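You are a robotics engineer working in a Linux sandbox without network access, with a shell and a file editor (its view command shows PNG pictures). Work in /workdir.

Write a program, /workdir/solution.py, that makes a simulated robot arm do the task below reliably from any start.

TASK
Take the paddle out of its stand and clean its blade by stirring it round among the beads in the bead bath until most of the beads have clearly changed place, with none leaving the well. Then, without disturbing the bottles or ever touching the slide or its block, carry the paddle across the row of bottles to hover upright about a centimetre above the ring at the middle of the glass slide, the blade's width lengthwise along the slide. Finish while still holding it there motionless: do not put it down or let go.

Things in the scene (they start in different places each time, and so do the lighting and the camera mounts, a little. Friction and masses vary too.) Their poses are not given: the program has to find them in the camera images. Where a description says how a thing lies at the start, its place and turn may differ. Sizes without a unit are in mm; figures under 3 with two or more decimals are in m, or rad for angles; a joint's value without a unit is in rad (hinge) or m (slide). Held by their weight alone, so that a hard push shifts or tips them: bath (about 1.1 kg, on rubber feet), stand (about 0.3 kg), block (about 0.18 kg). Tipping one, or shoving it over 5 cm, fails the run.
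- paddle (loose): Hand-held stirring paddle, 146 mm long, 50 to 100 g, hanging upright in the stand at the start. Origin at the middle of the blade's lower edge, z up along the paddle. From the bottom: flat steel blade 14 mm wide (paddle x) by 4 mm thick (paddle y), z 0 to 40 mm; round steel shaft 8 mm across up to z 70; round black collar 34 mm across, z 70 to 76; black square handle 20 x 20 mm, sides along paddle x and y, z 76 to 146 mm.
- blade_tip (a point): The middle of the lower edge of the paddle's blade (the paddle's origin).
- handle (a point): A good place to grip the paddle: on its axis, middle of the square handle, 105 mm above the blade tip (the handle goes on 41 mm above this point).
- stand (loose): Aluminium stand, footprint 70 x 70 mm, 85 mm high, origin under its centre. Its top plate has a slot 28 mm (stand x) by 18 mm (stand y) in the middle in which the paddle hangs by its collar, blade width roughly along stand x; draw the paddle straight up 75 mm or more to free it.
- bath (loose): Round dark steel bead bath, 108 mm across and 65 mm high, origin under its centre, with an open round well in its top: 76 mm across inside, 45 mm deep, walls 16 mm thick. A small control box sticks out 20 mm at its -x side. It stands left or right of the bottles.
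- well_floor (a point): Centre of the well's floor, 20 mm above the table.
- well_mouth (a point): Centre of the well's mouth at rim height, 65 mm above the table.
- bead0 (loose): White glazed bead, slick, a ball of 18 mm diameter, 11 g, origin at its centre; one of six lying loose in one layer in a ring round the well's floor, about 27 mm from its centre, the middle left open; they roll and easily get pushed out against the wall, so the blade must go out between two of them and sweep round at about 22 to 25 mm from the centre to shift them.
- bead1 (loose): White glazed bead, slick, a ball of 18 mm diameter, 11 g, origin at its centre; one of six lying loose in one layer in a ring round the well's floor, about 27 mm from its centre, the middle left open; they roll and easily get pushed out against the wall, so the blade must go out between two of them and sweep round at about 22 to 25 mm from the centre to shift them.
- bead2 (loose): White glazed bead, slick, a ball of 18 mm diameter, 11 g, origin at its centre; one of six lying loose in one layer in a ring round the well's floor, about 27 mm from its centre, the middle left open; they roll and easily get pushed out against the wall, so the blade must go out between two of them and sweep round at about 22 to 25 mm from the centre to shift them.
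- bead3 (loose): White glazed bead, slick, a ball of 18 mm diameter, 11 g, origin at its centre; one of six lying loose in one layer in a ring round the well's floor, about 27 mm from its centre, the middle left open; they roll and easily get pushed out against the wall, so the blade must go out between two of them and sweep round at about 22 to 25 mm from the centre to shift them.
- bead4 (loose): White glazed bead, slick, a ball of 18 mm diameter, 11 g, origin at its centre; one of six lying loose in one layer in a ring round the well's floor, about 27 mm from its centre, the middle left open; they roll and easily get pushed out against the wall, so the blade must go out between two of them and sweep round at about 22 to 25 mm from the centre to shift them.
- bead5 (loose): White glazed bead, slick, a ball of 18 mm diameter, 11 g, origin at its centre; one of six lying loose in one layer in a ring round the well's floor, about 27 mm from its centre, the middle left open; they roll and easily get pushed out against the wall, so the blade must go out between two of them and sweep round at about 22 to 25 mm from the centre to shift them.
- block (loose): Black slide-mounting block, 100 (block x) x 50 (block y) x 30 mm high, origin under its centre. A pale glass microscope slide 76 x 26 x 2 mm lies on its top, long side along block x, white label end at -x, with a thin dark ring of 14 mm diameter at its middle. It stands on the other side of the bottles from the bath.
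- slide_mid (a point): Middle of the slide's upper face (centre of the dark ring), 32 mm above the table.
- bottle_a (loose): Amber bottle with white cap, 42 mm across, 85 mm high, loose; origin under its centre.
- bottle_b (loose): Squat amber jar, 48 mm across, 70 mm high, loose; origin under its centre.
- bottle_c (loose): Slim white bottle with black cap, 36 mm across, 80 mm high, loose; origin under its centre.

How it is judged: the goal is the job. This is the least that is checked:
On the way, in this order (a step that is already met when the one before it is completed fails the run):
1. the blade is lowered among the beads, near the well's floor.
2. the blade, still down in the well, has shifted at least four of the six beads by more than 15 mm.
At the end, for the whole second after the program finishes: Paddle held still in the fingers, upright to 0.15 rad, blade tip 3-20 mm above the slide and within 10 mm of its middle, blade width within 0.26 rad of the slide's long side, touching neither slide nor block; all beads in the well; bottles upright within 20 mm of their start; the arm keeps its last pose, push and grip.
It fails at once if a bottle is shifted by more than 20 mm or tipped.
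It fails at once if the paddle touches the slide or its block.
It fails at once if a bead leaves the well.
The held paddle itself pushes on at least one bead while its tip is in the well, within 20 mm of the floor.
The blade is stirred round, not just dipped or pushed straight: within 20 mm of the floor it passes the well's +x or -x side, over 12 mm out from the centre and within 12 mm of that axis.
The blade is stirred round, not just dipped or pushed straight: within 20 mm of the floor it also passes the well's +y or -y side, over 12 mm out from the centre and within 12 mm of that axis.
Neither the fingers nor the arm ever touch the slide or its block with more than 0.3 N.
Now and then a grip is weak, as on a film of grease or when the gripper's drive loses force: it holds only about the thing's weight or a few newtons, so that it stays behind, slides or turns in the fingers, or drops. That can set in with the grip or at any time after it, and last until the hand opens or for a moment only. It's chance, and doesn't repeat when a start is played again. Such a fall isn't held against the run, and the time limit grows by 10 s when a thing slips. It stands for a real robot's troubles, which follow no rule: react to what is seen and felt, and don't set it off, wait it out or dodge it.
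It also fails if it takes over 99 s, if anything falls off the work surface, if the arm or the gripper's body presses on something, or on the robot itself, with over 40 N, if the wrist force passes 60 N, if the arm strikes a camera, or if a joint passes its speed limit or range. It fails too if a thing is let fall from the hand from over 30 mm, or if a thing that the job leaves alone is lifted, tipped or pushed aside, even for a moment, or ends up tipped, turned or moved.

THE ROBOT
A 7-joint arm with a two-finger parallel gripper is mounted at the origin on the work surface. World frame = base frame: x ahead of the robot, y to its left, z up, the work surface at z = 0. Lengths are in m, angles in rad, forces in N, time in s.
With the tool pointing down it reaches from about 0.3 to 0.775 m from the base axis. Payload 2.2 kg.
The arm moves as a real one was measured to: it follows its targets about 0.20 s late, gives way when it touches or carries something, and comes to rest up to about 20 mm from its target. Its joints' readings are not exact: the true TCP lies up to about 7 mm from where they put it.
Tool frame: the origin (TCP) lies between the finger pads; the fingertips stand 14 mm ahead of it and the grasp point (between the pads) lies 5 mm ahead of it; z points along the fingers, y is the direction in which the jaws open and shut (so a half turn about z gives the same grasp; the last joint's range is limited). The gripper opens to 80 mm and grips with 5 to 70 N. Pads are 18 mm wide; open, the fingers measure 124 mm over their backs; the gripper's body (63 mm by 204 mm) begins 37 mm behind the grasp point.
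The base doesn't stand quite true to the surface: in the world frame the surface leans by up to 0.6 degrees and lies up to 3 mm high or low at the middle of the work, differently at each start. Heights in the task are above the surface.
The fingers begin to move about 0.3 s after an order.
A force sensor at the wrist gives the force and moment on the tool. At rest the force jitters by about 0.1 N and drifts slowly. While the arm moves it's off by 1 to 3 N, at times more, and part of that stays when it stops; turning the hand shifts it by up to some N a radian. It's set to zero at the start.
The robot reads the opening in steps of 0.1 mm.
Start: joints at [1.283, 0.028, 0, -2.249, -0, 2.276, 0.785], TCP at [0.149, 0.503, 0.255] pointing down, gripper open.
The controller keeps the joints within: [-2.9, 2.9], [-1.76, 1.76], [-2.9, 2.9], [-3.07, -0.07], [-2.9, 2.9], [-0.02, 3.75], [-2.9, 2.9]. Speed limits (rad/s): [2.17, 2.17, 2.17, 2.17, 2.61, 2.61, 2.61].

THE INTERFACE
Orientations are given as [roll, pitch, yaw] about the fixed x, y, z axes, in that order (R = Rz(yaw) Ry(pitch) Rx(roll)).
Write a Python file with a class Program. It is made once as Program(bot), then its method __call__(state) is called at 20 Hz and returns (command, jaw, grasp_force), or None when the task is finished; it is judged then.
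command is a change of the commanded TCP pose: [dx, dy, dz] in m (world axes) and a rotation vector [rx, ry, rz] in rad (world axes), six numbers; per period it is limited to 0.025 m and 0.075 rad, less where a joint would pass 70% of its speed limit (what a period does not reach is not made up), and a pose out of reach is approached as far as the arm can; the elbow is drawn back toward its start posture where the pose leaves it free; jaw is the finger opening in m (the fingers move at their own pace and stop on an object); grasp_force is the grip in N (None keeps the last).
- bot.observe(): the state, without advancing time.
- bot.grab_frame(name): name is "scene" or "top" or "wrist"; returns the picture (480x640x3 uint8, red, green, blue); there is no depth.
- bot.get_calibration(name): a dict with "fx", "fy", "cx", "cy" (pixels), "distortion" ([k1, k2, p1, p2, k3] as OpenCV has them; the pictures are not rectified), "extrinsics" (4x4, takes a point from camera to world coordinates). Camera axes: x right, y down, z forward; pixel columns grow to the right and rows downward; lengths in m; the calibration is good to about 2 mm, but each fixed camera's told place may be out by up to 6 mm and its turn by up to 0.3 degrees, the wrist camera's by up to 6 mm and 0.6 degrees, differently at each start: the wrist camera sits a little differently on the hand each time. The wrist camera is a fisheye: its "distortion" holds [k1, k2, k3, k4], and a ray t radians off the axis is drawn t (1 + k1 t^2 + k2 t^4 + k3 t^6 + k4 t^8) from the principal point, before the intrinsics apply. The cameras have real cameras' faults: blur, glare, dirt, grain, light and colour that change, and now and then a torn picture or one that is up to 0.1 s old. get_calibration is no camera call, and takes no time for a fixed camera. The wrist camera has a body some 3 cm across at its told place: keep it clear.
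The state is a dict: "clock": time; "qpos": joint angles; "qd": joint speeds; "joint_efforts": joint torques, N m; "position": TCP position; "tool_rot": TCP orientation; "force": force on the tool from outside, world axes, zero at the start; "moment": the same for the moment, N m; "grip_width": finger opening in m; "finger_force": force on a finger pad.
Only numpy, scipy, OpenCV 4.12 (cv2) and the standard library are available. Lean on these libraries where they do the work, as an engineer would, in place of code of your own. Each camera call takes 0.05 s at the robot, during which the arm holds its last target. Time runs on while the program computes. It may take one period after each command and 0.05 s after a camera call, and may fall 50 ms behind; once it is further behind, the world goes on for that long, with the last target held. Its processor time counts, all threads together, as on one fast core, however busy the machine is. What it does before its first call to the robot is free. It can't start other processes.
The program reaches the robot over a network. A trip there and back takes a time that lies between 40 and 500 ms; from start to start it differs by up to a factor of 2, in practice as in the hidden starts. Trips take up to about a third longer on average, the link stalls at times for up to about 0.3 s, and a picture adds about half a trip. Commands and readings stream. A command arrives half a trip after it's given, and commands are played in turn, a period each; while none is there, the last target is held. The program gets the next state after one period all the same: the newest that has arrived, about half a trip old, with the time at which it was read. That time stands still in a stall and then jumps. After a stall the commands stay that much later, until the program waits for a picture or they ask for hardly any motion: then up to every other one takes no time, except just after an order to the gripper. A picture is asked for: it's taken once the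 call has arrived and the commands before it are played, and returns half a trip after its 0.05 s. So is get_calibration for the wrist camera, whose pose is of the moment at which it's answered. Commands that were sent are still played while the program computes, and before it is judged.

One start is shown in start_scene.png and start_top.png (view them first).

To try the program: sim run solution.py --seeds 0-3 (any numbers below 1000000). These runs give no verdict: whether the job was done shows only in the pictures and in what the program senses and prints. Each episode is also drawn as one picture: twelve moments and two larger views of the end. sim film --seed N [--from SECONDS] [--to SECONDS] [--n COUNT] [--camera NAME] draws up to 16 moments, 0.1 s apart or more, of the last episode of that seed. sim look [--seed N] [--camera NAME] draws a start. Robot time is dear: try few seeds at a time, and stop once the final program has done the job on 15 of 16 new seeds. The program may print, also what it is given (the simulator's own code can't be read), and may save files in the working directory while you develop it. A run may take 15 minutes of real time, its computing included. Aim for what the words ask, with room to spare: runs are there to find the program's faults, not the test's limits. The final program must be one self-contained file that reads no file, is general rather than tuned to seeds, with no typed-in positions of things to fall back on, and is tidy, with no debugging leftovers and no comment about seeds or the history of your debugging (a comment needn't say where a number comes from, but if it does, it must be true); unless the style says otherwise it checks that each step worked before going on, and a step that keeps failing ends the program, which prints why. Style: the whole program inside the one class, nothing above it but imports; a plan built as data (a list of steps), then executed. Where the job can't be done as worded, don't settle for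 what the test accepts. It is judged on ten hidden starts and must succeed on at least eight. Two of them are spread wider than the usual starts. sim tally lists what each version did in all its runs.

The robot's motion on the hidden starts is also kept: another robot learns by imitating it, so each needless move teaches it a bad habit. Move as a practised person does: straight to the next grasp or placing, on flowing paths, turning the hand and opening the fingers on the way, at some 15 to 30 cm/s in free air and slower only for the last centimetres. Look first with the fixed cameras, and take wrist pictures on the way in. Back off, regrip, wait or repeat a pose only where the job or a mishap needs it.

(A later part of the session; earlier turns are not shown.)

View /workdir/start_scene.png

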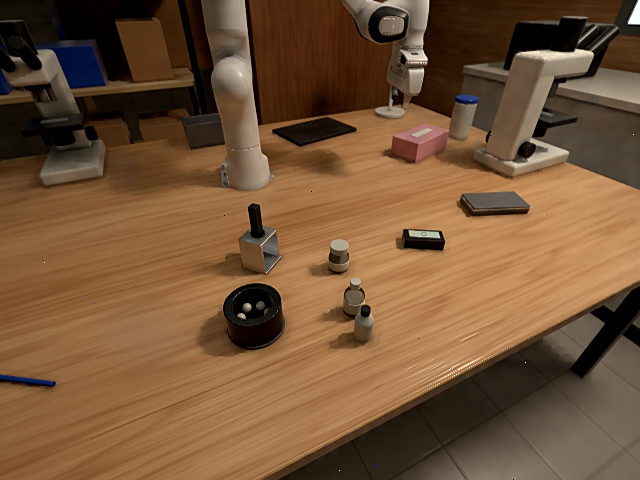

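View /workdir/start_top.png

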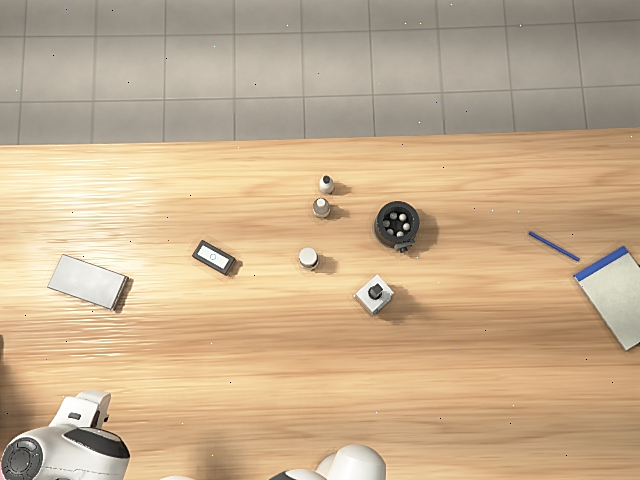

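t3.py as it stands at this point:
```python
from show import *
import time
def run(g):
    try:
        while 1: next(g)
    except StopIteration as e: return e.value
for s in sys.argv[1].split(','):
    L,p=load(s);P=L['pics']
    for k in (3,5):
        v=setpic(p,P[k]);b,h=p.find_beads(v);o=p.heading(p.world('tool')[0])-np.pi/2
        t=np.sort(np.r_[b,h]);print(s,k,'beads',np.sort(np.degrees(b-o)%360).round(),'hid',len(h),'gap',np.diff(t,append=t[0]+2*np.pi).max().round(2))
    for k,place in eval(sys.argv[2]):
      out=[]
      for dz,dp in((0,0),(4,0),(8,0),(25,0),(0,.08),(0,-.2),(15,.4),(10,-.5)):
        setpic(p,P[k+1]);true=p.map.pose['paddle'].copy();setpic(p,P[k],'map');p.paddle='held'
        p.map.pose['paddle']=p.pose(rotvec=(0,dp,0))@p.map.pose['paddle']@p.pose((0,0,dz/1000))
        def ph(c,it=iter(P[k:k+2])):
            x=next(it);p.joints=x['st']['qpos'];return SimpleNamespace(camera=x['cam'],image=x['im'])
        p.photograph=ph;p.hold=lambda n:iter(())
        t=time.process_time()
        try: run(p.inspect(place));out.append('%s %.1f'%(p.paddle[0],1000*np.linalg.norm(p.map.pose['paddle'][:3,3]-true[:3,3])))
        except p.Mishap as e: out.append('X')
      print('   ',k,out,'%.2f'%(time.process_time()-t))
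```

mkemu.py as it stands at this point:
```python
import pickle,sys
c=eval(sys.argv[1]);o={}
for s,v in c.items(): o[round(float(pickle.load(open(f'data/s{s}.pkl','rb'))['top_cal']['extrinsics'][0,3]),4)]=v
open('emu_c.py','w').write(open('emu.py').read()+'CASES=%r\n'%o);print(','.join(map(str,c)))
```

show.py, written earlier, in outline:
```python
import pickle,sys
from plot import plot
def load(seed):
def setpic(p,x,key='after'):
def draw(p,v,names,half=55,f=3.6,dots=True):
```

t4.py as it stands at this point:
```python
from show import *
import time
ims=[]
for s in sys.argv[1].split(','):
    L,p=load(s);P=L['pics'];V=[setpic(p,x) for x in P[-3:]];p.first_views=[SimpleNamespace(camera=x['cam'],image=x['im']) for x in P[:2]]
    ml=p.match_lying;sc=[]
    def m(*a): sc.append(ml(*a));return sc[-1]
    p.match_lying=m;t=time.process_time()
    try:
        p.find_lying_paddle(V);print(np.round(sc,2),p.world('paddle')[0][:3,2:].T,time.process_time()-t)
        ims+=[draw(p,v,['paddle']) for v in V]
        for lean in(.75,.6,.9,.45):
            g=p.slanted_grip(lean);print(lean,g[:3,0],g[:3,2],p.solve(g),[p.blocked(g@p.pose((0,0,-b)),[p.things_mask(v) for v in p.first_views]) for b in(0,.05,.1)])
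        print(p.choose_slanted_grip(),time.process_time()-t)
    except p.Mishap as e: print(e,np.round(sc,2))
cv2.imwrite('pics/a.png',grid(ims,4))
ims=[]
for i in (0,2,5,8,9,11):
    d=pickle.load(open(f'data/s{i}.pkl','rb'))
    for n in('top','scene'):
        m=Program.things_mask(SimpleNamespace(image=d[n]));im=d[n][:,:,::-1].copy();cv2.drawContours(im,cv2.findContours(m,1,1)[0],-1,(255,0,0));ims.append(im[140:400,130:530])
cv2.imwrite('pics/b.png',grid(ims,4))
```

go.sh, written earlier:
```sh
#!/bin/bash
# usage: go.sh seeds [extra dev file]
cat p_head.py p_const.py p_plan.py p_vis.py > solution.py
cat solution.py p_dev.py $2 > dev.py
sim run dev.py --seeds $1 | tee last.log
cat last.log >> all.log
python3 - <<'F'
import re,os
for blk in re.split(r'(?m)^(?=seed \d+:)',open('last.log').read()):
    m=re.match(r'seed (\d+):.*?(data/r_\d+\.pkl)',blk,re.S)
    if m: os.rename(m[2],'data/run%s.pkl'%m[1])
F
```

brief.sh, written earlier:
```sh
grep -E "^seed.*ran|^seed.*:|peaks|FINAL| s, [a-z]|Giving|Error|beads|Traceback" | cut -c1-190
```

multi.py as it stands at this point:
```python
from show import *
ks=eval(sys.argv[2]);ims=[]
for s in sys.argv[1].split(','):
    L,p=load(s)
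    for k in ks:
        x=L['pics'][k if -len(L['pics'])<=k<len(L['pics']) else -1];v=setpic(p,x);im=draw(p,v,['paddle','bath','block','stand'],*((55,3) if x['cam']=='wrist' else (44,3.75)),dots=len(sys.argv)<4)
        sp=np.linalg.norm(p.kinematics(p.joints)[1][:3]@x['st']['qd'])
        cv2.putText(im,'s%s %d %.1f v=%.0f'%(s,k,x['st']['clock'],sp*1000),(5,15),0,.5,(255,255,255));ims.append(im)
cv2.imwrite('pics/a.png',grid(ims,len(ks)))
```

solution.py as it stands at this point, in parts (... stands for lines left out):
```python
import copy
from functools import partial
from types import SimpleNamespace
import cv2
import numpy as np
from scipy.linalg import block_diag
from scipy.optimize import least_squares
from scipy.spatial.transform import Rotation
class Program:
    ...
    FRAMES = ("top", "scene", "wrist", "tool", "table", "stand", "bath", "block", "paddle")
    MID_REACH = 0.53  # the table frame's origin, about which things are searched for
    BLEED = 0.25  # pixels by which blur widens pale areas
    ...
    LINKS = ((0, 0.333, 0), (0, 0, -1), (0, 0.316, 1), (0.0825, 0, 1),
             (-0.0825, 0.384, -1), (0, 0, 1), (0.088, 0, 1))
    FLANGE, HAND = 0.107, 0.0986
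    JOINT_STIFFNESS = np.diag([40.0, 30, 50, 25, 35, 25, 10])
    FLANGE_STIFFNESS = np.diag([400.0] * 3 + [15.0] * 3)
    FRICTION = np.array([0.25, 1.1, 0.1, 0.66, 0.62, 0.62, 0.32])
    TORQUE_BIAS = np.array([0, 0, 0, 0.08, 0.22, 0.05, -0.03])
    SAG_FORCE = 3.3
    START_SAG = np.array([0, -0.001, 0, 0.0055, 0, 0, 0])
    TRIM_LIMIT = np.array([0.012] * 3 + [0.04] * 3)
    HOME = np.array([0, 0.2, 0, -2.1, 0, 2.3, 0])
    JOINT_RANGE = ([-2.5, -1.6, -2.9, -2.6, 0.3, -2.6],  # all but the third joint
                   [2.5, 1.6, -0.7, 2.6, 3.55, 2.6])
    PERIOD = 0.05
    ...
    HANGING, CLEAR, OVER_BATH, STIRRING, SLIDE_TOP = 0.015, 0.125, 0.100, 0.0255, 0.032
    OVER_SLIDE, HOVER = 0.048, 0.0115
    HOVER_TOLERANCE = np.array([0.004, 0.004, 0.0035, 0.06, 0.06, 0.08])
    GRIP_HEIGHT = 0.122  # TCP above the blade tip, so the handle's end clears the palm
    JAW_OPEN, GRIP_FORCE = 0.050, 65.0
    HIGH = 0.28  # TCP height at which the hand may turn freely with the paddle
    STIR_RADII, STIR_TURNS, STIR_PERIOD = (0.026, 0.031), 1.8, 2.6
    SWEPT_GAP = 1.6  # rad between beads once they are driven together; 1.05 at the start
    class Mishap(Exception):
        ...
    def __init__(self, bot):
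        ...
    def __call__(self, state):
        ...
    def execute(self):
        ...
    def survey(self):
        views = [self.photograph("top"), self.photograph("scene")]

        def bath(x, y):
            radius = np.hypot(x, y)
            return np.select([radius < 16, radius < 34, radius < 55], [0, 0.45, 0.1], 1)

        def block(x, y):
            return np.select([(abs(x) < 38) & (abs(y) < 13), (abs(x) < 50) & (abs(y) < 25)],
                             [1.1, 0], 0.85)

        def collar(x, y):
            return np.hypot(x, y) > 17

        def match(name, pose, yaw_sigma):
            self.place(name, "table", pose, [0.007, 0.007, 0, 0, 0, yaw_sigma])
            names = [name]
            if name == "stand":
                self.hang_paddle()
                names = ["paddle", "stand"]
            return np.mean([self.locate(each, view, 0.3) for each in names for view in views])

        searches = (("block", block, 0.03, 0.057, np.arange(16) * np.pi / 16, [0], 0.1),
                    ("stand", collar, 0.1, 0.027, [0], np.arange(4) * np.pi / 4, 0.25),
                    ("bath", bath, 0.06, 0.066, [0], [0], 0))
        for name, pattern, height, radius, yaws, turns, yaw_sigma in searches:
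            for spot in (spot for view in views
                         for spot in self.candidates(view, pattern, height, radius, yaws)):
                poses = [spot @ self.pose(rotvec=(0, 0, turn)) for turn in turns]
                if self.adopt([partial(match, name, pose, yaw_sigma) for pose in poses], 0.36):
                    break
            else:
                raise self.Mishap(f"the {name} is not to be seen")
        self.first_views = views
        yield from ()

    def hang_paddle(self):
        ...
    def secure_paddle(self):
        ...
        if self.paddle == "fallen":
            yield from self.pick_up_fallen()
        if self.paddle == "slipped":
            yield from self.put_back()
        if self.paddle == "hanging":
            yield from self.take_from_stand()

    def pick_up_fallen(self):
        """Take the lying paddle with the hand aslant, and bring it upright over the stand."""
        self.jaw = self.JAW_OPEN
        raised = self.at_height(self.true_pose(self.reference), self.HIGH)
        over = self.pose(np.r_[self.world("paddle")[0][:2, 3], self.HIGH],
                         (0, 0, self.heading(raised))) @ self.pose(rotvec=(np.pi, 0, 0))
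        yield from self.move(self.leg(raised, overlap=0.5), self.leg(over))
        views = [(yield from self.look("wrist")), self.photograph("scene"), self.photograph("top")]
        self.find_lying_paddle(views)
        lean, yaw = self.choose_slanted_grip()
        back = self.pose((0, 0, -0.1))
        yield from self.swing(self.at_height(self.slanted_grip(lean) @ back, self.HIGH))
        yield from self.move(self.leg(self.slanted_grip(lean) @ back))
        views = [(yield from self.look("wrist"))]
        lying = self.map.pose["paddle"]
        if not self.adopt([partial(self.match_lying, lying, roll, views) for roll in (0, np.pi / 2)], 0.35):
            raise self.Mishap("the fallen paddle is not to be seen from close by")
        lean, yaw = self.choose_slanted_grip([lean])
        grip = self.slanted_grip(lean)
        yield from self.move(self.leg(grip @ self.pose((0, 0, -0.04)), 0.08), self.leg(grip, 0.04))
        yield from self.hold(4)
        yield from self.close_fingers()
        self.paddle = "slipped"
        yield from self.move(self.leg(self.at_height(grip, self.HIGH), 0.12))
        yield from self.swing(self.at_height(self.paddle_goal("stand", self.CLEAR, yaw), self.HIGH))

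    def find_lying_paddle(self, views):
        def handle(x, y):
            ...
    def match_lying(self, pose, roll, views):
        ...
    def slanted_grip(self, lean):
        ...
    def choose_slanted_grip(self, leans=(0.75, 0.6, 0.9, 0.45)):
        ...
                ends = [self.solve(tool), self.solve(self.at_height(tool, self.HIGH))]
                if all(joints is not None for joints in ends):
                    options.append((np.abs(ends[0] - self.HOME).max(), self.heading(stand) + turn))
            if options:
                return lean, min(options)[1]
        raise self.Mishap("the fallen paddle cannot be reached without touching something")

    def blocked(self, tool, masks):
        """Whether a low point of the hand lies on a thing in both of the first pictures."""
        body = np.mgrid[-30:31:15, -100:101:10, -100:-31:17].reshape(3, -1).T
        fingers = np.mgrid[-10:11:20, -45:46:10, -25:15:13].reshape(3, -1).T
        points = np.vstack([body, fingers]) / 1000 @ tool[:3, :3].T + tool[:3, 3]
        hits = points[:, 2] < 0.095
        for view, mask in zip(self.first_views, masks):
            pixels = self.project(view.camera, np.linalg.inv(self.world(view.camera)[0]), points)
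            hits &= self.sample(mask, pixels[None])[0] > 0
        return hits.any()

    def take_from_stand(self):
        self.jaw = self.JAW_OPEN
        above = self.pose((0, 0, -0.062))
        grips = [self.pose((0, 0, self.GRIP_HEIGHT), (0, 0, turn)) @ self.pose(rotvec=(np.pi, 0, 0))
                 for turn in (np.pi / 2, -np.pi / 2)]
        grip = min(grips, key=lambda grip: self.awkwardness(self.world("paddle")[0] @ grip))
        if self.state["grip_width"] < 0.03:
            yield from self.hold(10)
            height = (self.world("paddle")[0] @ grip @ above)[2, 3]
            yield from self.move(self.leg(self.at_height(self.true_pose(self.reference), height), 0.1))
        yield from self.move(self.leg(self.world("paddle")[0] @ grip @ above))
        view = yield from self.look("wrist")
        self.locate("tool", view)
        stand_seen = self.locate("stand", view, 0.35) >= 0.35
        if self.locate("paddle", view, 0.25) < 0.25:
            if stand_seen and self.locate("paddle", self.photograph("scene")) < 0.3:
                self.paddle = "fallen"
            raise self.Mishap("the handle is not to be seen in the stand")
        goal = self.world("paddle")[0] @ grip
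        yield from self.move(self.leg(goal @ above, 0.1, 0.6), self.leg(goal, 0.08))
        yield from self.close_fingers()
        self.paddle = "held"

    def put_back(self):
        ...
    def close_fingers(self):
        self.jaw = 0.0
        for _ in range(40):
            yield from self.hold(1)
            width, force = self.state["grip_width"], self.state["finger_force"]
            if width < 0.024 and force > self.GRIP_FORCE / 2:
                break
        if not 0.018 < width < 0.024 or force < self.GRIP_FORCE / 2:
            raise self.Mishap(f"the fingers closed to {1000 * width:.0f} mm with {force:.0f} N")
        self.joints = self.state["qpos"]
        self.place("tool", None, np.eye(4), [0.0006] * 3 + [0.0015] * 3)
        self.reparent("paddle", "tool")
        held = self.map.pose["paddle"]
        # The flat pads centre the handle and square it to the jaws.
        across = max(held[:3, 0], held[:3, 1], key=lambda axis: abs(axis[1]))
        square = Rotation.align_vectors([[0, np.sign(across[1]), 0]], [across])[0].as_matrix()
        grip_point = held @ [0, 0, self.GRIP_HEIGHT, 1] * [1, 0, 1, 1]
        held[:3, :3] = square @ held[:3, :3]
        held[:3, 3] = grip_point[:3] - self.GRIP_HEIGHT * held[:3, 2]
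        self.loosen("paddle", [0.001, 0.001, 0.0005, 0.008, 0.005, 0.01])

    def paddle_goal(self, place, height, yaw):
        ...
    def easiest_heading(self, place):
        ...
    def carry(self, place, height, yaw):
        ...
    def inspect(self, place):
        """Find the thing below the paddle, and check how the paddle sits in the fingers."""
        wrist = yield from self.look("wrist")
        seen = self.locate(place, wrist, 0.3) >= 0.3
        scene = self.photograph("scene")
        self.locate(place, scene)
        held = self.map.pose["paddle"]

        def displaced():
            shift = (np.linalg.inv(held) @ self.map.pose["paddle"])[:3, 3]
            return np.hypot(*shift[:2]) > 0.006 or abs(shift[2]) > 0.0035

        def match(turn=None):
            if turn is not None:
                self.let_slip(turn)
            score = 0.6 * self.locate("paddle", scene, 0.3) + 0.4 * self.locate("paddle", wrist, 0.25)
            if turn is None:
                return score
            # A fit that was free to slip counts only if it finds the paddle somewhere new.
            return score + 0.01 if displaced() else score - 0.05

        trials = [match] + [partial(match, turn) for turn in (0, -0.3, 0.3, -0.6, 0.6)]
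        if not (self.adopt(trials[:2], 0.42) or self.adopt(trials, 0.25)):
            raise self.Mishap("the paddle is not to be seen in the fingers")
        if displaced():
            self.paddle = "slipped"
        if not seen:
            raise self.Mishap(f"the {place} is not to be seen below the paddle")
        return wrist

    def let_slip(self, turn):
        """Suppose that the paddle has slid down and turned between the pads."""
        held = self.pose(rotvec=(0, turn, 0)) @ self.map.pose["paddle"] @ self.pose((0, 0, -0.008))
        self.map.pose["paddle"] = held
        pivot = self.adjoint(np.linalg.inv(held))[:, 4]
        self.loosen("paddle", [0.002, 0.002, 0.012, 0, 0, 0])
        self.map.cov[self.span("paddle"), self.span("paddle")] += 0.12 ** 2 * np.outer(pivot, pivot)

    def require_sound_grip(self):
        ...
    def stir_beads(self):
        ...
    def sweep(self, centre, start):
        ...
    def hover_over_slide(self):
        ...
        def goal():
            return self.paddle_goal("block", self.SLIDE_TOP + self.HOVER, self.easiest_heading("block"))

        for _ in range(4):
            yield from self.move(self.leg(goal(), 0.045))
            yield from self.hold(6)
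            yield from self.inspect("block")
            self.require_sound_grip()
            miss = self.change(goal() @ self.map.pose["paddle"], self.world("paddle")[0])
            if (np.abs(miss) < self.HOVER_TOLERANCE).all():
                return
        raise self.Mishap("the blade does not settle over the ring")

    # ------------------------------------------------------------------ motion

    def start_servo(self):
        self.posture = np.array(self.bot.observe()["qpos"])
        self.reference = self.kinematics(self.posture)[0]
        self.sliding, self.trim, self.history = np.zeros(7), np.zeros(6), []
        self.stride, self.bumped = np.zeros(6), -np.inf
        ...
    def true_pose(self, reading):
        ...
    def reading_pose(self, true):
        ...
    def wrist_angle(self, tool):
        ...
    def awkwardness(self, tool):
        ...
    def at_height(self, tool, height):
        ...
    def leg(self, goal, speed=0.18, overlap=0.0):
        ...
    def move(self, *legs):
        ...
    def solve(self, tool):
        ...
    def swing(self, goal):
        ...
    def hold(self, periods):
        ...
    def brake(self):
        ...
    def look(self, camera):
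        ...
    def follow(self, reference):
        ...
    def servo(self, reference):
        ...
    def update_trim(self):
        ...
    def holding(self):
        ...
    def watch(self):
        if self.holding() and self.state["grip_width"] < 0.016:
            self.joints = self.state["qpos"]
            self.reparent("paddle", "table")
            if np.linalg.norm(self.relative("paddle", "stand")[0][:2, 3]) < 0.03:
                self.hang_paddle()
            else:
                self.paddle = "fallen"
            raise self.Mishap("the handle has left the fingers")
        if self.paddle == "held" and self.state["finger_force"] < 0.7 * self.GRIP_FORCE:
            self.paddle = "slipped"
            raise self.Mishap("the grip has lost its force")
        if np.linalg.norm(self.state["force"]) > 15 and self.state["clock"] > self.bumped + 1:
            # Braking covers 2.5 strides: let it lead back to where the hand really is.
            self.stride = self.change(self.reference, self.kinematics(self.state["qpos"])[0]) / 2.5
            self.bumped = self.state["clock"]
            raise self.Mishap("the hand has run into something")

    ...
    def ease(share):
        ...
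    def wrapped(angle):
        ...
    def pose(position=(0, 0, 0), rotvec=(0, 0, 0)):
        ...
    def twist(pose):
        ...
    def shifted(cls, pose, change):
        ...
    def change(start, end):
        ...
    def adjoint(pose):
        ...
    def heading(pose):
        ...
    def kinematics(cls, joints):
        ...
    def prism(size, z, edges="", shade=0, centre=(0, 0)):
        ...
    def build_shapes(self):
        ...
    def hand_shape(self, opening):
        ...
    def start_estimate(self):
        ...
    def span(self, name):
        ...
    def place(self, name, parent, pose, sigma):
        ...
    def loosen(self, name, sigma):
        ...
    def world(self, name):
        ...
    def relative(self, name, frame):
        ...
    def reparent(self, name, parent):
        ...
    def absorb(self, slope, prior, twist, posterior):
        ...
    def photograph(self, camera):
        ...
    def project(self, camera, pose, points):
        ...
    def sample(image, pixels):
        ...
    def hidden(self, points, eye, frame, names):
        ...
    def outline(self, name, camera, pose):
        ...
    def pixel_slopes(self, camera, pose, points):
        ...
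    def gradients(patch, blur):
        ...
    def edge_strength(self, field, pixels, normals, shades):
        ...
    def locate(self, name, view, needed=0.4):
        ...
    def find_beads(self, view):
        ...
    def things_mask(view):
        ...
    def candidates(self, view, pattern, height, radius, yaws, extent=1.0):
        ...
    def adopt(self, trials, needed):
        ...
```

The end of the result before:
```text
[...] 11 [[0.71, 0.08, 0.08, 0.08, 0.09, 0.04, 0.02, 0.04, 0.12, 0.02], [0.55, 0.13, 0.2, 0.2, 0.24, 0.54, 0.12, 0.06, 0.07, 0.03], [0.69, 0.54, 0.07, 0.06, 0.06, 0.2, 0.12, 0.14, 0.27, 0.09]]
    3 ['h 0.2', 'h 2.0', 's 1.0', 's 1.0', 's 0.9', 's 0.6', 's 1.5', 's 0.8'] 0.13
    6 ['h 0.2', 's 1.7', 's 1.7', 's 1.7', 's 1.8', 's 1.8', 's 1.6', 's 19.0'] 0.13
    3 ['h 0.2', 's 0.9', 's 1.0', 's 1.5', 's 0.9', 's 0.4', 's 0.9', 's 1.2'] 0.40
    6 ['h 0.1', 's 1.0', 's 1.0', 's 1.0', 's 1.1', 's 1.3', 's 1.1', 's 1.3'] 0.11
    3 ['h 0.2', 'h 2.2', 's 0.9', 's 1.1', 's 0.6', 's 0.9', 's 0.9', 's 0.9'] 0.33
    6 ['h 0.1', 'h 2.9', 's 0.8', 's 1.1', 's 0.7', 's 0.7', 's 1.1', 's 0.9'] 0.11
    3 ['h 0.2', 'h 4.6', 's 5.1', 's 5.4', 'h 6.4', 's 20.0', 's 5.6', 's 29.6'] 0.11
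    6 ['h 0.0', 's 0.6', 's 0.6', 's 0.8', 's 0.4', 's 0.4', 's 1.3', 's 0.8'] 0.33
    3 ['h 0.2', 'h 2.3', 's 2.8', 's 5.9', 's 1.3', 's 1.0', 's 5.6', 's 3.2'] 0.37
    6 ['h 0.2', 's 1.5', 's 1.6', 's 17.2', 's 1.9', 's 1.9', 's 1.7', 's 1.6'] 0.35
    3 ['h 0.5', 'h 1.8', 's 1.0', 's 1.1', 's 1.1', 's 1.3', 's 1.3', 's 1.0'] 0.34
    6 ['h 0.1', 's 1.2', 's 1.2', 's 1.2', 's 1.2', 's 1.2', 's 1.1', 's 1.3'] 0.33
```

```bash
cd /workdir; python3 - <<'E'
s=open('p_plan.py').read()
def sub(a,b,new):
    global s
    i=s.index(a);j=s.index(b,i);s=s[:i]+new+s[j:]
def rep(a,b):
    global s
    assert a in s,a
    s=s.replace(a,b)
rep('''            for spot in (spot for view in views
                         for spot in self.candidates(view, pattern, height, radius, yaws)):
''','''            spots = ((spot, needed) for needed in (0.5, 0.36) for view in views
                     for spot in self.candidates(view, pattern, height, radius, yaws))
            for spot, needed in spots:
''')
rep("for pose in poses], 0.36)","for pose in poses], needed)")
rep('''        held = self.map.pose["paddle"]

        def displaced''','''        before, held = self.map, self.map.pose["paddle"]

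        def displaced''')
sub('        def match(turn=None)','        if displaced():\n            self.paddle','''        def match(*slip):
            if slip:
                self.let_slip(*slip)
            score = 0.6 * self.locate("paddle", scene, 0.3) + 0.4 * self.locate("paddle", wrist, 0.25)
            if not slip:
                return score
            # A fit that was free to slip counts only if it finds the paddle somewhere new.
            return score + 0.01 if displaced() else score - 0.05

        trials = [match] + [partial(match, slide, turn) for slide in (0.005, 0.022)
                            for turn in (0, -0.25, 0.25, -0.5, 0.5)]
        if not self.adopt(trials[:2], 0.42) or displaced():
            self.map = before
            if not self.adopt(trials, 0.25):
                raise self.Mishap("the paddle is not to be seen in the fingers")
''')
rep("def let_slip(self, turn)","def let_slip(self, slide, turn)")
rep("self.pose((0, 0, -0.008))","self.pose((0, 0, -slide))")
rep("[0.002, 0.002, 0.012, 0, 0, 0]","[0.002, 0.002, 0.009, 0, 0, 0]")
rep('''            if (np.abs(miss) < self.HOVER_TOLERANCE).all():
''','''            if (np.abs(miss) < self.HOVER_TOLERANCE).all():
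                print(f"Holding the blade {1000 * (self.HOVER + miss[2]):.1f} mm above the slide, "
                      f"{1000 * np.hypot(*miss[:2]):.1f} mm from the ring's centre.")
''')
open('p_plan.py','w').write(s)
E
cat p_head.py p_const.py p_plan.py p_vis.py > solution.py; export OMP_NUM_THREADS=1 OPENBLAS_NUM_THREADS=1;python3 t3.py 2,12,14 "[(3,'bath'),(6,'block')]" | grep -v beads
sed -i 's/|FINAL|/|FINAL|Holding|/' brief.sh
./go.sh $(python3 mkemu.py "{8:('bath',24,8,.022),9:('bath',6,14,.022),10:('block',8,14,.022),11:('block',44,8,.022)}") emu_c.py | bash brief.sh
```

```text
    3 ['h 0.2', 'h 2.0', 's 1.1', 's 1.2', 's 0.7', 's 0.6', 's 1.3', 's 0.9'] 0.59
    6 ['h 0.2', 's 1.7', 's 1.7', 's 1.7', 's 1.8', 's 1.8', 's 1.7', 's 1.7'] 0.51
    3 ['h 0.2', 'h 5.0', 's 0.1', 's 0.1', 'h 6.4', 's 5.4', 's 5.6', 's 0.1'] 0.55
    6 ['h 0.0', 's 0.7', 's 0.9', 's 1.6', 's 0.7', 's 0.5', 's 1.1', 's 0.8'] 0.62
    3 ['h 0.2', 'h 2.3', 's 1.1', 's 1.7', 's 1.2', 's 3.6', 's 1.0', 's 3.1'] 0.50
    6 ['h 0.2', 's 1.5', 's 1.6', 's 3.3', 's 3.2', 's 3.1', 's 1.1', 's 1.2'] 0.51
seed 8: ran (24.39 s, 5.88 s of it while the program computed)
  peaks (forces smoothed over 0.04 s; joint_speed as a share of its limit): {'wrist_N': 1.98, 'joint_speed': 0.54}
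    8.8 s, stir the beads: the grip has lost its force
    9.3 s, stir the beads: the handle has left the fingers
    11.1 s, stir the beads: the fallen paddle cannot be reached without touching something
    15.5 s, stir the beads: the fallen paddle cannot be reached without touching something
    18.4 s, stir the beads: the fallen paddle cannot be reached without touching something
    21.4 s, stir the beads: the fallen paddle cannot be reached without touching something
    Giving up: could not stir the beads, as the fallen paddle cannot be reached without touching something.
    FINAL [-761.47 -150.31   25.73   -0.36    1.67    0.4 ] t 22.9083
seed 9: ran (29.52 s, 0.68 s of it while the program computed)
  peaks (forces smoothed over 0.04 s; joint_speed as a share of its limit): {'wrist_N': 4.55, 'joint_speed': 0.39}
    7.0 s, stir the beads: the grip has lost its force
    7.8 s, stir the beads: the handle has left the fingers
       beads [ 44.  99. 154. 224. 294. 354.] gap 1.22
       beads [144. 179. 209.] gap 3.14
    Holding the blade 10.6 mm above the slide, 1.0 mm from the ring's centre.
    FINAL [ 0.32  1.24 42.95  0.    0.   -3.14] t 27.3667
seed 10: ran (34.8 s, 4.97 s of it while the program computed)
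  peaks (forces smoothed over 0.04 s; joint_speed as a share of its limit): {'wrist_N': 4.4, 'joint_speed': 0.55}
       beads [ 11.  66. 126. 191. 311.] gap 1.13
       beads [ 37. 152. 197. 322.] gap 2.01
    18.0 s, hover over the slide: the grip has lost its force
    18.8 s, hover over the slide: the handle has left the fingers
    21.0 s, hover over the slide: the fallen paddle cannot be reached without touching something
    25.4 s, hover over the slide: the fallen paddle cannot be reached without touching something
    28.2 s, hover over the slide: the fallen paddle cannot be reached without touching something
    32.3 s, hover over the slide: the fallen paddle cannot be reached without touching something
    Giving up: could not hover over the slide, as the fallen paddle cannot be reached without touching something.
    FINAL [588.66 117.08  22.51  -2.31   0.07   2.12] t 33.35
seed 11: ran (60.17 s, 3.67 s of it while the program computed)
  peaks (forces smoothed over 0.04 s; joint_speed as a share of its limit): {'wrist_N': 2.85, 'joint_speed': 0.72}
       beads [ 17.  82. 147. 207. 322.] gap 1.13
       beads [139. 184. 344.] gap 2.71
    20.7 s, hover over the slide: the grip has lost its force
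    21.2 s, hover over the slide: the handle has left the fingers
    28.3 s, hover over the slide: the fallen paddle cannot be reached without touching something
    Holding the blade 13.0 mm above the slide, 0.6 mm from the ring's centre.
    FINAL [-0.92 -0.26 44.69  0.01  0.01  0.01] t 57.8917
seed 8 drawn, picture: /workdir/pics/film_46_8.png
seed 9 drawn, picture: /workdir/pics/film_46_9.png
seed 10 drawn, picture: /workdir/pics/film_46_10.png
seed 11 drawn, picture: /workdir/pics/film_46_11.png
```

```bash
cd /workdir; cat > t7.py <<'E'
from show import *
ims=[]
for s,k in (('8',-1),('10',-1),('11',9)):
    L,p=load(s);P=L['pics'];p.first_views=[SimpleNamespace(camera=x['cam'],image=x['im']) for x in P[:2]]
    v=setpic(p,P[k]);print(s,p.world('paddle')[0][:3,2:].T);M=[p.things_mask(v) for v in p.first_views]
    for lean in(.75,.6,.9,.45):
        g=p.slanted_grip(lean);print(lean,p.solve(g),p.solve(p.at_height(g@p.pose((0,0,-.1)),.28)),[bool(p.blocked(g@p.pose((0,0,-b)),M)) for b in(0,.05,.1)])
    ims.append([x for x in P if x['cam']=='top'][-1]['im'][:,:,::-1])
cv2.imwrite('pics/a.png',np.hstack(ims))
E
python3 t7.py; awk '/^seed 11: ran/,0' last.log | cut -c1-150 | sed -n 14,45p
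```

View /workdir/pics/a.png

View /workdir/pics/film_46_11.png

```text
8 [[-0.297  0.947 -0.121]
 [ 0.485 -0.509  0.027]]
0.75 None [-0.639 -0.095  0.    -2.457 -1.275  2.709  2.521] [True, True, True]
0.6 None [-0.655 -0.068  0.    -2.425 -0.903  2.716  2.167] [True, True, False]
0.9 None None [True, True, True]
0.45 [-0.505  0.86   0.    -1.684  2.259  3.541 -0.804] [-0.656 -0.03   0.    -2.362 -0.551  2.644  1.843] [True, True, False]
10 [[ 0.372 -0.923 -0.098]
 [ 0.09   0.787  0.03 ]]
0.75 [ 1.373  0.808  0.    -1.76   1.784  2.748 -1.464] [ 1.285  0.15   0.    -2.161  1.169  2.664 -0.863] [True, True, True]
0.6 [ 1.402  0.809  0.    -1.765  1.441  2.838 -1.12 ] [ 1.298  0.177  0.    -2.116  0.817  2.65  -0.535] [True, True, True]
0.9 [ 1.332  0.807  0.    -1.782  2.012  2.613 -1.705] [ 1.254  0.13   0.    -2.193  1.483  2.61  -1.166] [True, True, True]
0.45 [ 1.404  0.805  0.    -1.79   0.984  2.865 -0.686] [ 1.303  0.218  0.    -2.036  0.502  2.562 -0.246] [True, True, False]
11 [[ 0.188 -0.977 -0.106]
 [ 0.365  0.392  0.016]]
0.75 [ 0.458  0.528  0.    -2.342  1.538  2.424 -1.953] [ 0.232 -0.2    0.    -2.511  0.918  2.111 -1.32 ] [True, False, False]
0.6 [ 0.529  0.507  0.    -2.35   1.475  2.577 -1.839] [ 0.316 -0.223  0.    -2.514  0.774  2.212 -1.162] [False, False, False]
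0.9 [ 0.388  0.564  0.    -2.329  1.566  2.266 -2.037] [ 0.148 -0.162  0.    -2.502  1.031  1.992 -1.451] [True, True, True]
0.45 [ 0.597  0.499  0.    -2.358  1.355  2.72  -1.674] [ 0.396 -0.23   0.    -2.509  0.597  2.283 -0.975] [False, False, False]
      18.0 5 wrist bath q=0.35 [ 0.9 -0.8 -0.6 -0.7  0.1  0.4] 
       beads [139. 184. 344.] gap 2.71
    20.7 s, hover over the slide: the grip has lost its force
    21.2 s, hover over the slide: the handle has left the fingers
       adopt [0.3  0.58 0.28 0.61 0.05 0.06 0.05 0.06 0.19 0.14 0.11 0.22 0.04 0.03 0.17 0.24 0.26 0.18 0.05 0.08 0.18 0.19 0.12 0.19 0.15 0.2  0.18 0
       adopt [0.43 0.55] True [    1.4     0.8    -0.1   309.  -1532.5  -171.4]
    28.3 s, hover over the slide: the fallen paddle cannot be reached without touching something
       adopt [0.3  0.53 0.26 0.38 0.41 0.3  0.05 0.07 0.03 0.05 0.04 0.06 0.13 0.24 0.19 0.14 0.19 0.24 0.1  0.05 0.29 0.53 0.16 0.17 0.02 0.04 0.15 0
       adopt [0.42 0.56] True [   -5.5    -1.9    -2.8   243.8 -1544.2  -163.5]
      45.5 14 wrist stand q=0.55 [ 1.2  4.1  3.3 -7.3 -2.6  3.7] 
      45.9 15 scene stand q=0.60 [-0.1 -0.3  0.1 -0.1 -1.1 -1.7] 
       adopt [0.66 0.62] True [ -0.2  -3.8  -1.1  41.2 -10.3   1.3]
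      51.0 16 wrist tool q=0.70 [ 0.4  0.2 -0.2 -0.7 -0.4  1.4] [ 70.8   6.2 -81.2]
      51.0 16 wrist stand q=0.61 [ 0.5 -0.9  0.2  0.1  0.7  1.6] 
      51.0 16 wrist paddle q=0.55 [ 0.1  0.  -0.2 -4.2  7.9 19.8] [ -0.2  -0.8 183.9]
      56.1 17 wrist block q=0.58 [-0.  -1.3  0.3  1.5  0.4 -2.1] 
      56.5 18 scene block q=0.65 [-0.1  0.   0.1  0.4  0.3  1. ] 
       adopt [0.54 0.49] True [-0.7  0.2 -0.2 -0.6  0.1 -3.8]
      58.3 19 wrist block q=0.58 [ 0.5 -0.4  0.3  0.8  0.6 -1.3] 
      58.7 20 scene block q=0.66 [-0.   0.   0.   0.3  0.1  0.5] 
       adopt [0.48 0.44] True [-0.1 -0.1  0.1  0.3 -0.  -0.8]
    Holding the blade 13.0 mm above the slide, 0.6 mm from the ring's centre.
    data/r_1799221187181525.pkl
    FINAL [-0.92 -0.26 44.69  0.01  0.01  0.01] t 57.8917
seed 8 drawn, picture: /workdir/pics/film_46_8.png
seed 9 drawn, picture: /workdir/pics/film_46_9.png
seed 10 drawn, picture: /workdir/pics/film_46_10.png
seed 11 drawn, picture: /workdir/pics/film_46_11.png
4 run
```

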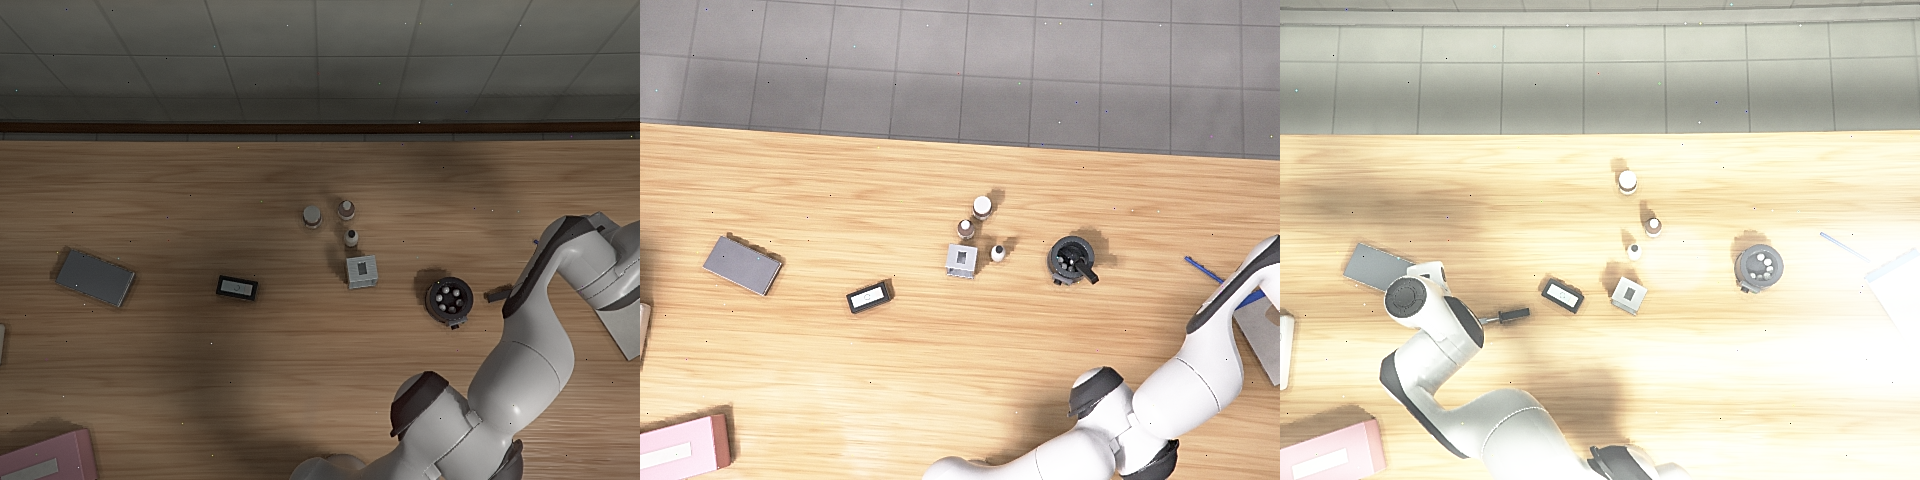

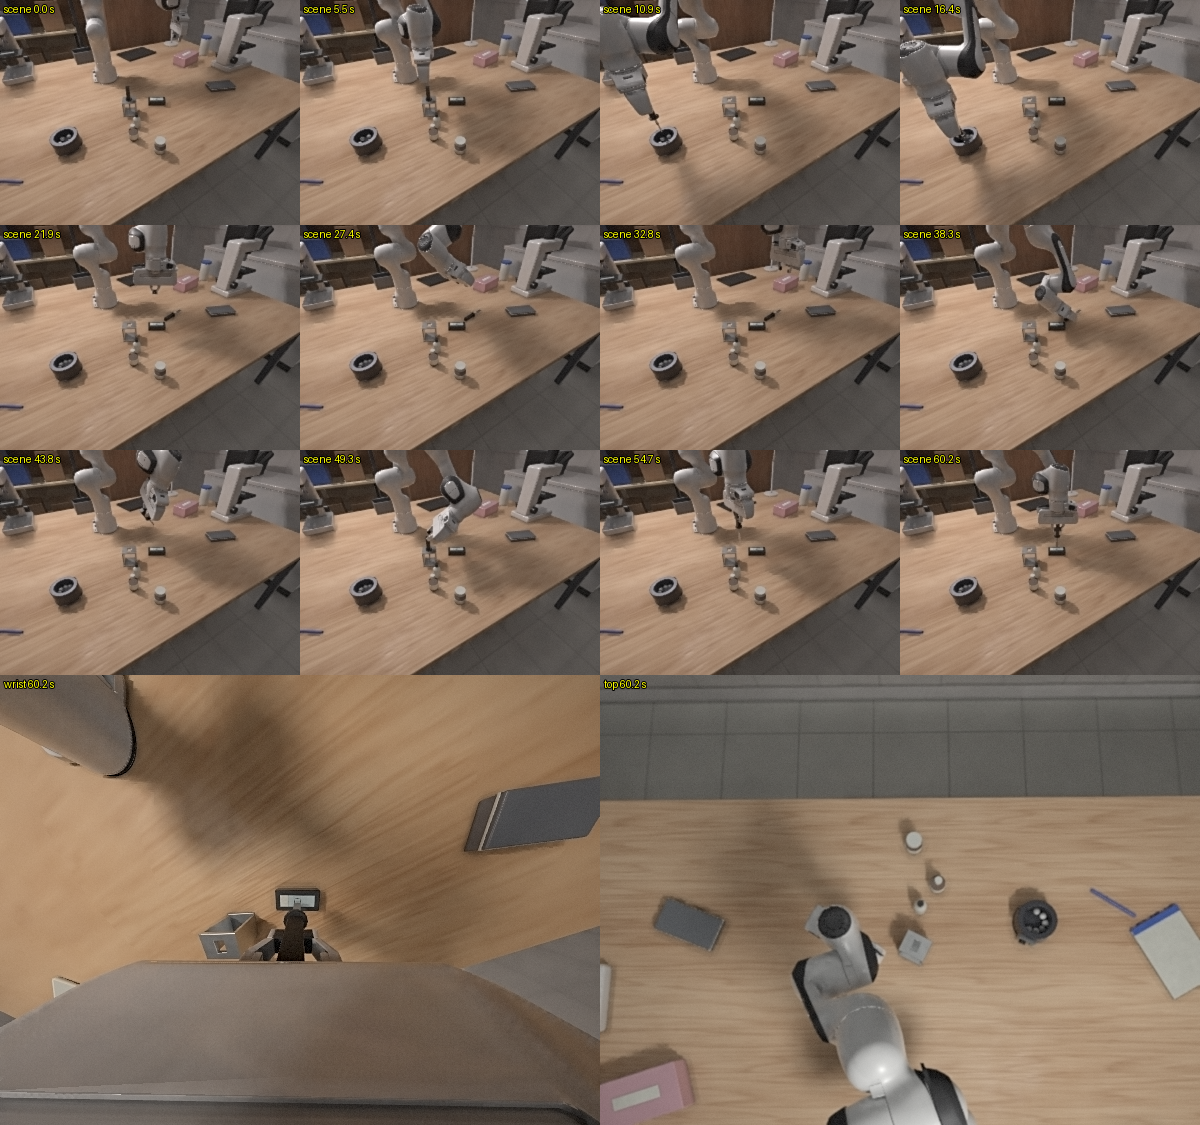

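```bash
cd /workdir; cp data/run10.pkl data/runf10.pkl; cp data/run11.pkl data/runf11.pkl; cp data/run7.pkl data/runf7.pkl; python3 - <<'E'
s=open('p_plan.py').read()
def sub(a,b,new):
    global s
    i=s.index(a);j=s.index(b,i);s=s[:i]+new+s[j:]
def rep(a,b):
    global s
    assert a in s,a
    s=s.replace(a,b)
i=s.index('    def pick_up_fallen');j=s.index('    def blocked');k=s.index('    def take_from_stand')
blocked=s[j:k];s=s[:i]+s[k:]
rec='''    # ------------------------------------------------------------------ a fallen paddle

    def pick_up_fallen(self):
        """Take the paddle as it lies or leans, and bring it upright over the stand."""
        self.jaw = self.JAW_OPEN
        raised = self.at_height(self.true_pose(self.reference), self.HIGH)
        yield from self.move(self.leg(raised))
        over = self.pose(np.r_[self.lost_at, self.HIGH], (0, 0, self.heading(raised)))
        yield from self.move(self.leg(over @ self.pose(rotvec=(np.pi, 0, 0))))
        self.find_fallen([(yield from self.look("wrist")), self.photograph("scene"), self.photograph("top")])

        grip, back = self.first_free(self.fallen_grips()), self.pose((0, 0, -0.08))
        yield from self.swing(self.at_height(grip @ back, self.HIGH))
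        yield from self.move(self.leg(grip @ back, 0.12))
        views, pose = [(yield from self.look("wrist"))], self.map.pose["paddle"]
        rolls = np.arange(4) * np.pi / 6
        if not self.adopt([partial(self.match_fallen, pose, views, roll) for roll in rolls], 0.3):
            raise self.Mishap("the fallen paddle is not to be seen from close by")
        grips = sorted(self.fallen_grips(), key=lambda other: np.linalg.norm(self.change(grip, other)))
        grip = self.first_free(grips[:2])
        yield from self.move(self.leg(grip @ self.pose((0, 0, -0.05)), 0.08), self.leg(grip, 0.04))
        yield from self.hold(4)
        yield from self.close_fingers()
        self.paddle = "slipped"
        yield from self.move(self.leg(grip @ back, 0.08, 0.4),
                             self.leg(self.at_height(grip @ back, self.HIGH), 0.12))

        # Only the blade tells a quarter turn of the square handle, and now it is in plain view.
        views = [(yield from self.look("wrist")), self.photograph("scene")]
        self.adopt([partial(self.match_quarter_turn, roll, views) for roll in (0, np.pi / 2)], 0)
        yield from self.swing(self.over_stand(self.map.pose["paddle"]))

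    def find_fallen(self, views):
        def handle(x, y):
            return ~((abs(x) < 38) & (abs(y) < 11) | (abs(x + 35) < 4) & (abs(y) < 17))

        # On the table it rests on its collar and its handle, the middle of which the pattern finds.
        lying = self.pose((0, 0, 0.0135), (0, np.pi / 2 + 0.1, 0)) @ self.pose((0, 0, -0.108))
        table, yaws = self.world("table")[0], np.arange(16) * np.pi / 16
        poses = [spot @ self.pose(rotvec=(0, 0, turn)) @ lying for view in views
                 for spot in self.candidates(view, handle, 0.015, 0.051, yaws, 1.35)
                 if np.linalg.norm((table @ spot)[:2, 3] - self.lost_at) < 0.35 for turn in (0, np.pi)]
        # In the well it stands on the floor, with its shaft against the rim.
        if np.linalg.norm(self.world("bath")[0][:2, 3] - self.lost_at) < 0.1:
            poses += [self.map.pose["bath"] @ self.pose(rotvec=(0, 0, yaw))
                      @ self.pose((0.034 - 0.045 * np.tan(tilt), 0, 0.021), (0, tilt, 0))
                      for yaw in 2 * yaws for tilt in (0.4, 0.62, 0.85)]
        if not (poses and self.adopt([partial(self.match_fallen, pose, views) for pose in poses], 0.36)):
            raise self.Mishap("the fallen paddle is not to be seen")

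    def match_fallen(self, pose, views, roll=0):
        self.place("paddle", "table", pose @ self.pose(rotvec=(0, 0, roll)), np.zeros(6))
        lying = pose[2, 2] < 0.3
        sigma = [0.001, 0.006, 0.008, 0.08, 0.03, 0.05] if lying else [0.006, 0.006, 0.003, 0.1, 0.1, 0.25]
        about_collar = self.adjoint(self.pose((0, 0, 0.073), (0, 0, -roll))) * sigma
        self.map.cov[self.span("paddle"), self.span("paddle")] = about_collar @ about_collar.T
        return np.mean(sorted(self.locate("paddle", view, 0.25) for view in views)[-2:])

    def match_quarter_turn(self, roll, views):
        self.map.pose["paddle"] = self.map.pose["paddle"] @ self.pose(rotvec=(0, 0, roll))
        self.loosen("paddle", [0.003, 0.003, 0.003, 0.03, 0.03, 0])
        return sum(self.locate("paddle", view, 0.3) for view in views)

    def fallen_grips(self):
        """Tool poses on the handle: along it if it leans, aslant with the camera on top if it lies."""
        paddle = self.world("paddle")[0]
        if paddle[2, 2] >= 0.3:
            return sorted((paddle @ self.end_grip(turn) for turn in np.arange(4) * np.pi / 2),
                          key=lambda grip: abs(grip[2, 1]) - 0.3 * grip[2, 0])
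        above = self.pose((paddle @ [0, 0, self.GRIP_HEIGHT + 0.002, 1])[:3] + [0, 0, 0.0085],
                          (0, 0, np.arctan2(-paddle[1, 2], -paddle[0, 2])))
        return [above @ self.pose(rotvec=(np.pi, 0, 0)) @ self.pose(rotvec=(0, lean, 0))
                for lean in (0.75, 0.6, 0.9, 0.45)]

    def first_free(self, grips):
        """The first grip that is within reach, touches nothing and can be taken to the stand."""
        masks = [self.things_mask(view) for view in self.first_views]
        for grip in grips:
            approach = [grip @ self.pose((0, 0, -back)) for back in (0, 0.04, 0.08)]
            if any(self.blocked(tool, masks) for tool in approach):
                continue
            low, high = self.solve(grip), self.solve(self.at_height(approach[-1], self.HIGH))
            if low is not None and high is not None:
                self.over_stand(np.linalg.inv(grip) @ self.world("paddle")[0])
                return grip
        raise self.Mishap("the fallen paddle cannot be reached without touching something")

    def over_stand(self, held):
        """The handier tool pose high over the stand from which a paddle so held can be hung."""
        options = []
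        for turn in (0, np.pi):
            hung = self.world("stand")[0] @ self.pose((0, 0, self.HANGING), (0, 0, turn)) @ np.linalg.inv(held)
            high = self.at_height(hung, self.HIGH)
            joints = self.solve(hung)
            if joints is not None and self.solve(high) is not None:
                options.append((np.abs(joints - self.HOME).max(), turn, high))
        if not options:
            raise self.Mishap("the arm could not hang the fallen paddle in the stand")
        return min(options)[2]

'''+blocked
m='    # ------------------------------------------------------------------ motion'
rep(m,rec+m)
rep('''        grips = [self.pose((0, 0, self.GRIP_HEIGHT), (0, 0, turn)) @ self.pose(rotvec=(np.pi, 0, 0))
                 for turn in (np.pi / 2, -np.pi / 2)]
''','''        grips = self.end_grip(np.pi / 2), self.end_grip(-np.pi / 2)
''')
rep('''    def take_from_stand''','''    def end_grip(self, turn):
        """The tool's pose in the paddle's frame when it holds the handle from its end."""
        return self.pose((0, 0, self.GRIP_HEIGHT), (0, 0, turn)) @ self.pose(rotvec=(np.pi, 0, 0))

    def take_from_stand''')
rep('''< 0.3:
                self.paddle = "fallen"
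''','''< 0.3:
                self.paddle, self.lost_at = "fallen", self.world("stand")[0][:2, 3]
''')
rep('''            else:
                self.paddle = "fallen"
''','''            else:
                self.paddle, self.lost_at = "fallen", self.world("paddle")[0][:2, 3]
''')
open('p_plan.py','w').write(s)
E
cat p_head.py p_const.py p_plan.py p_vis.py > solution.py
cat > t4.py <<'E'
from show import *
import time
ims=[]
for s in sys.argv[1].split(','):
    L,p=load(s);P=L['pics'];k=[i for i,x in enumerate(P) if x['cam']=='top'][1];V=[setpic(p,x,'map') for x in P[k-2:k+1]];p.first_views=[SimpleNamespace(camera=x['cam'],image=x['im']) for x in P[:2]]
    p.lost_at=p.world('paddle')[0][:2,3]
    ml=p.match_fallen;sc=[]
    def m(*a): sc.append(ml(*a));return sc[-1]
    p.match_fallen=m;t=time.process_time()
    try:
        p.find_fallen(V);print(s,np.sort(sc)[::-1][:12].round(2),len(sc),p.world('paddle')[0][:3,2:].T.ravel(),time.process_time()-t)
        ims+=[draw(p,v,['paddle']) for v in V[:2]]
        print(p.solve(p.first_free(p.fallen_grips())))
    except p.Mishap as e: print(s,e,np.sort(sc)[::-1][:12].round(2))
cv2.imwrite('pics/a.png',grid(ims,4))
E
export OMP_NUM_THREADS=1 OPENBLAS_NUM_THREADS=1; python3 t4.py f10,f11,f7,f3,8
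```

View /workdir/pics/a.png

```text
f10 the fallen paddle is not to be seen [0.33 0.32 0.28 0.26 0.25 0.25 0.24 0.23 0.22 0.22 0.22 0.22]
f11 [0.6  0.58 0.3  0.23 0.2  0.2  0.2  0.19 0.17 0.16 0.15 0.15] 14 [ 0.188 -0.977 -0.104  0.365  0.391  0.017] 0.9177080819999999
[ 0.462  0.521  0.    -2.346  1.538  2.425 -1.949]
f7 [0.44 0.43 0.27 0.26 0.26 0.25 0.25 0.25 0.24 0.23 0.22 0.22] 58 [ 0.38  -0.922 -0.071  0.598  0.255  0.023] 2.790058836
[ 0.05   0.964  0.    -1.441  0.772  1.97  -1.598]
f3 the fallen paddle is not to be seen [0.19 0.16 0.15 0.14]
8 [0.44 0.44 0.29 0.27 0.26 0.25 0.24 0.23 0.22 0.22 0.21 0.21] 62 [-0.256  0.962 -0.092  0.481 -0.512  0.026] 3.138384618
8 the fallen paddle cannot be reached without touching something [0.44 0.44 0.29 0.27 0.26 0.25 0.24 0.23 0.22 0.22 0.21 0.21]
```

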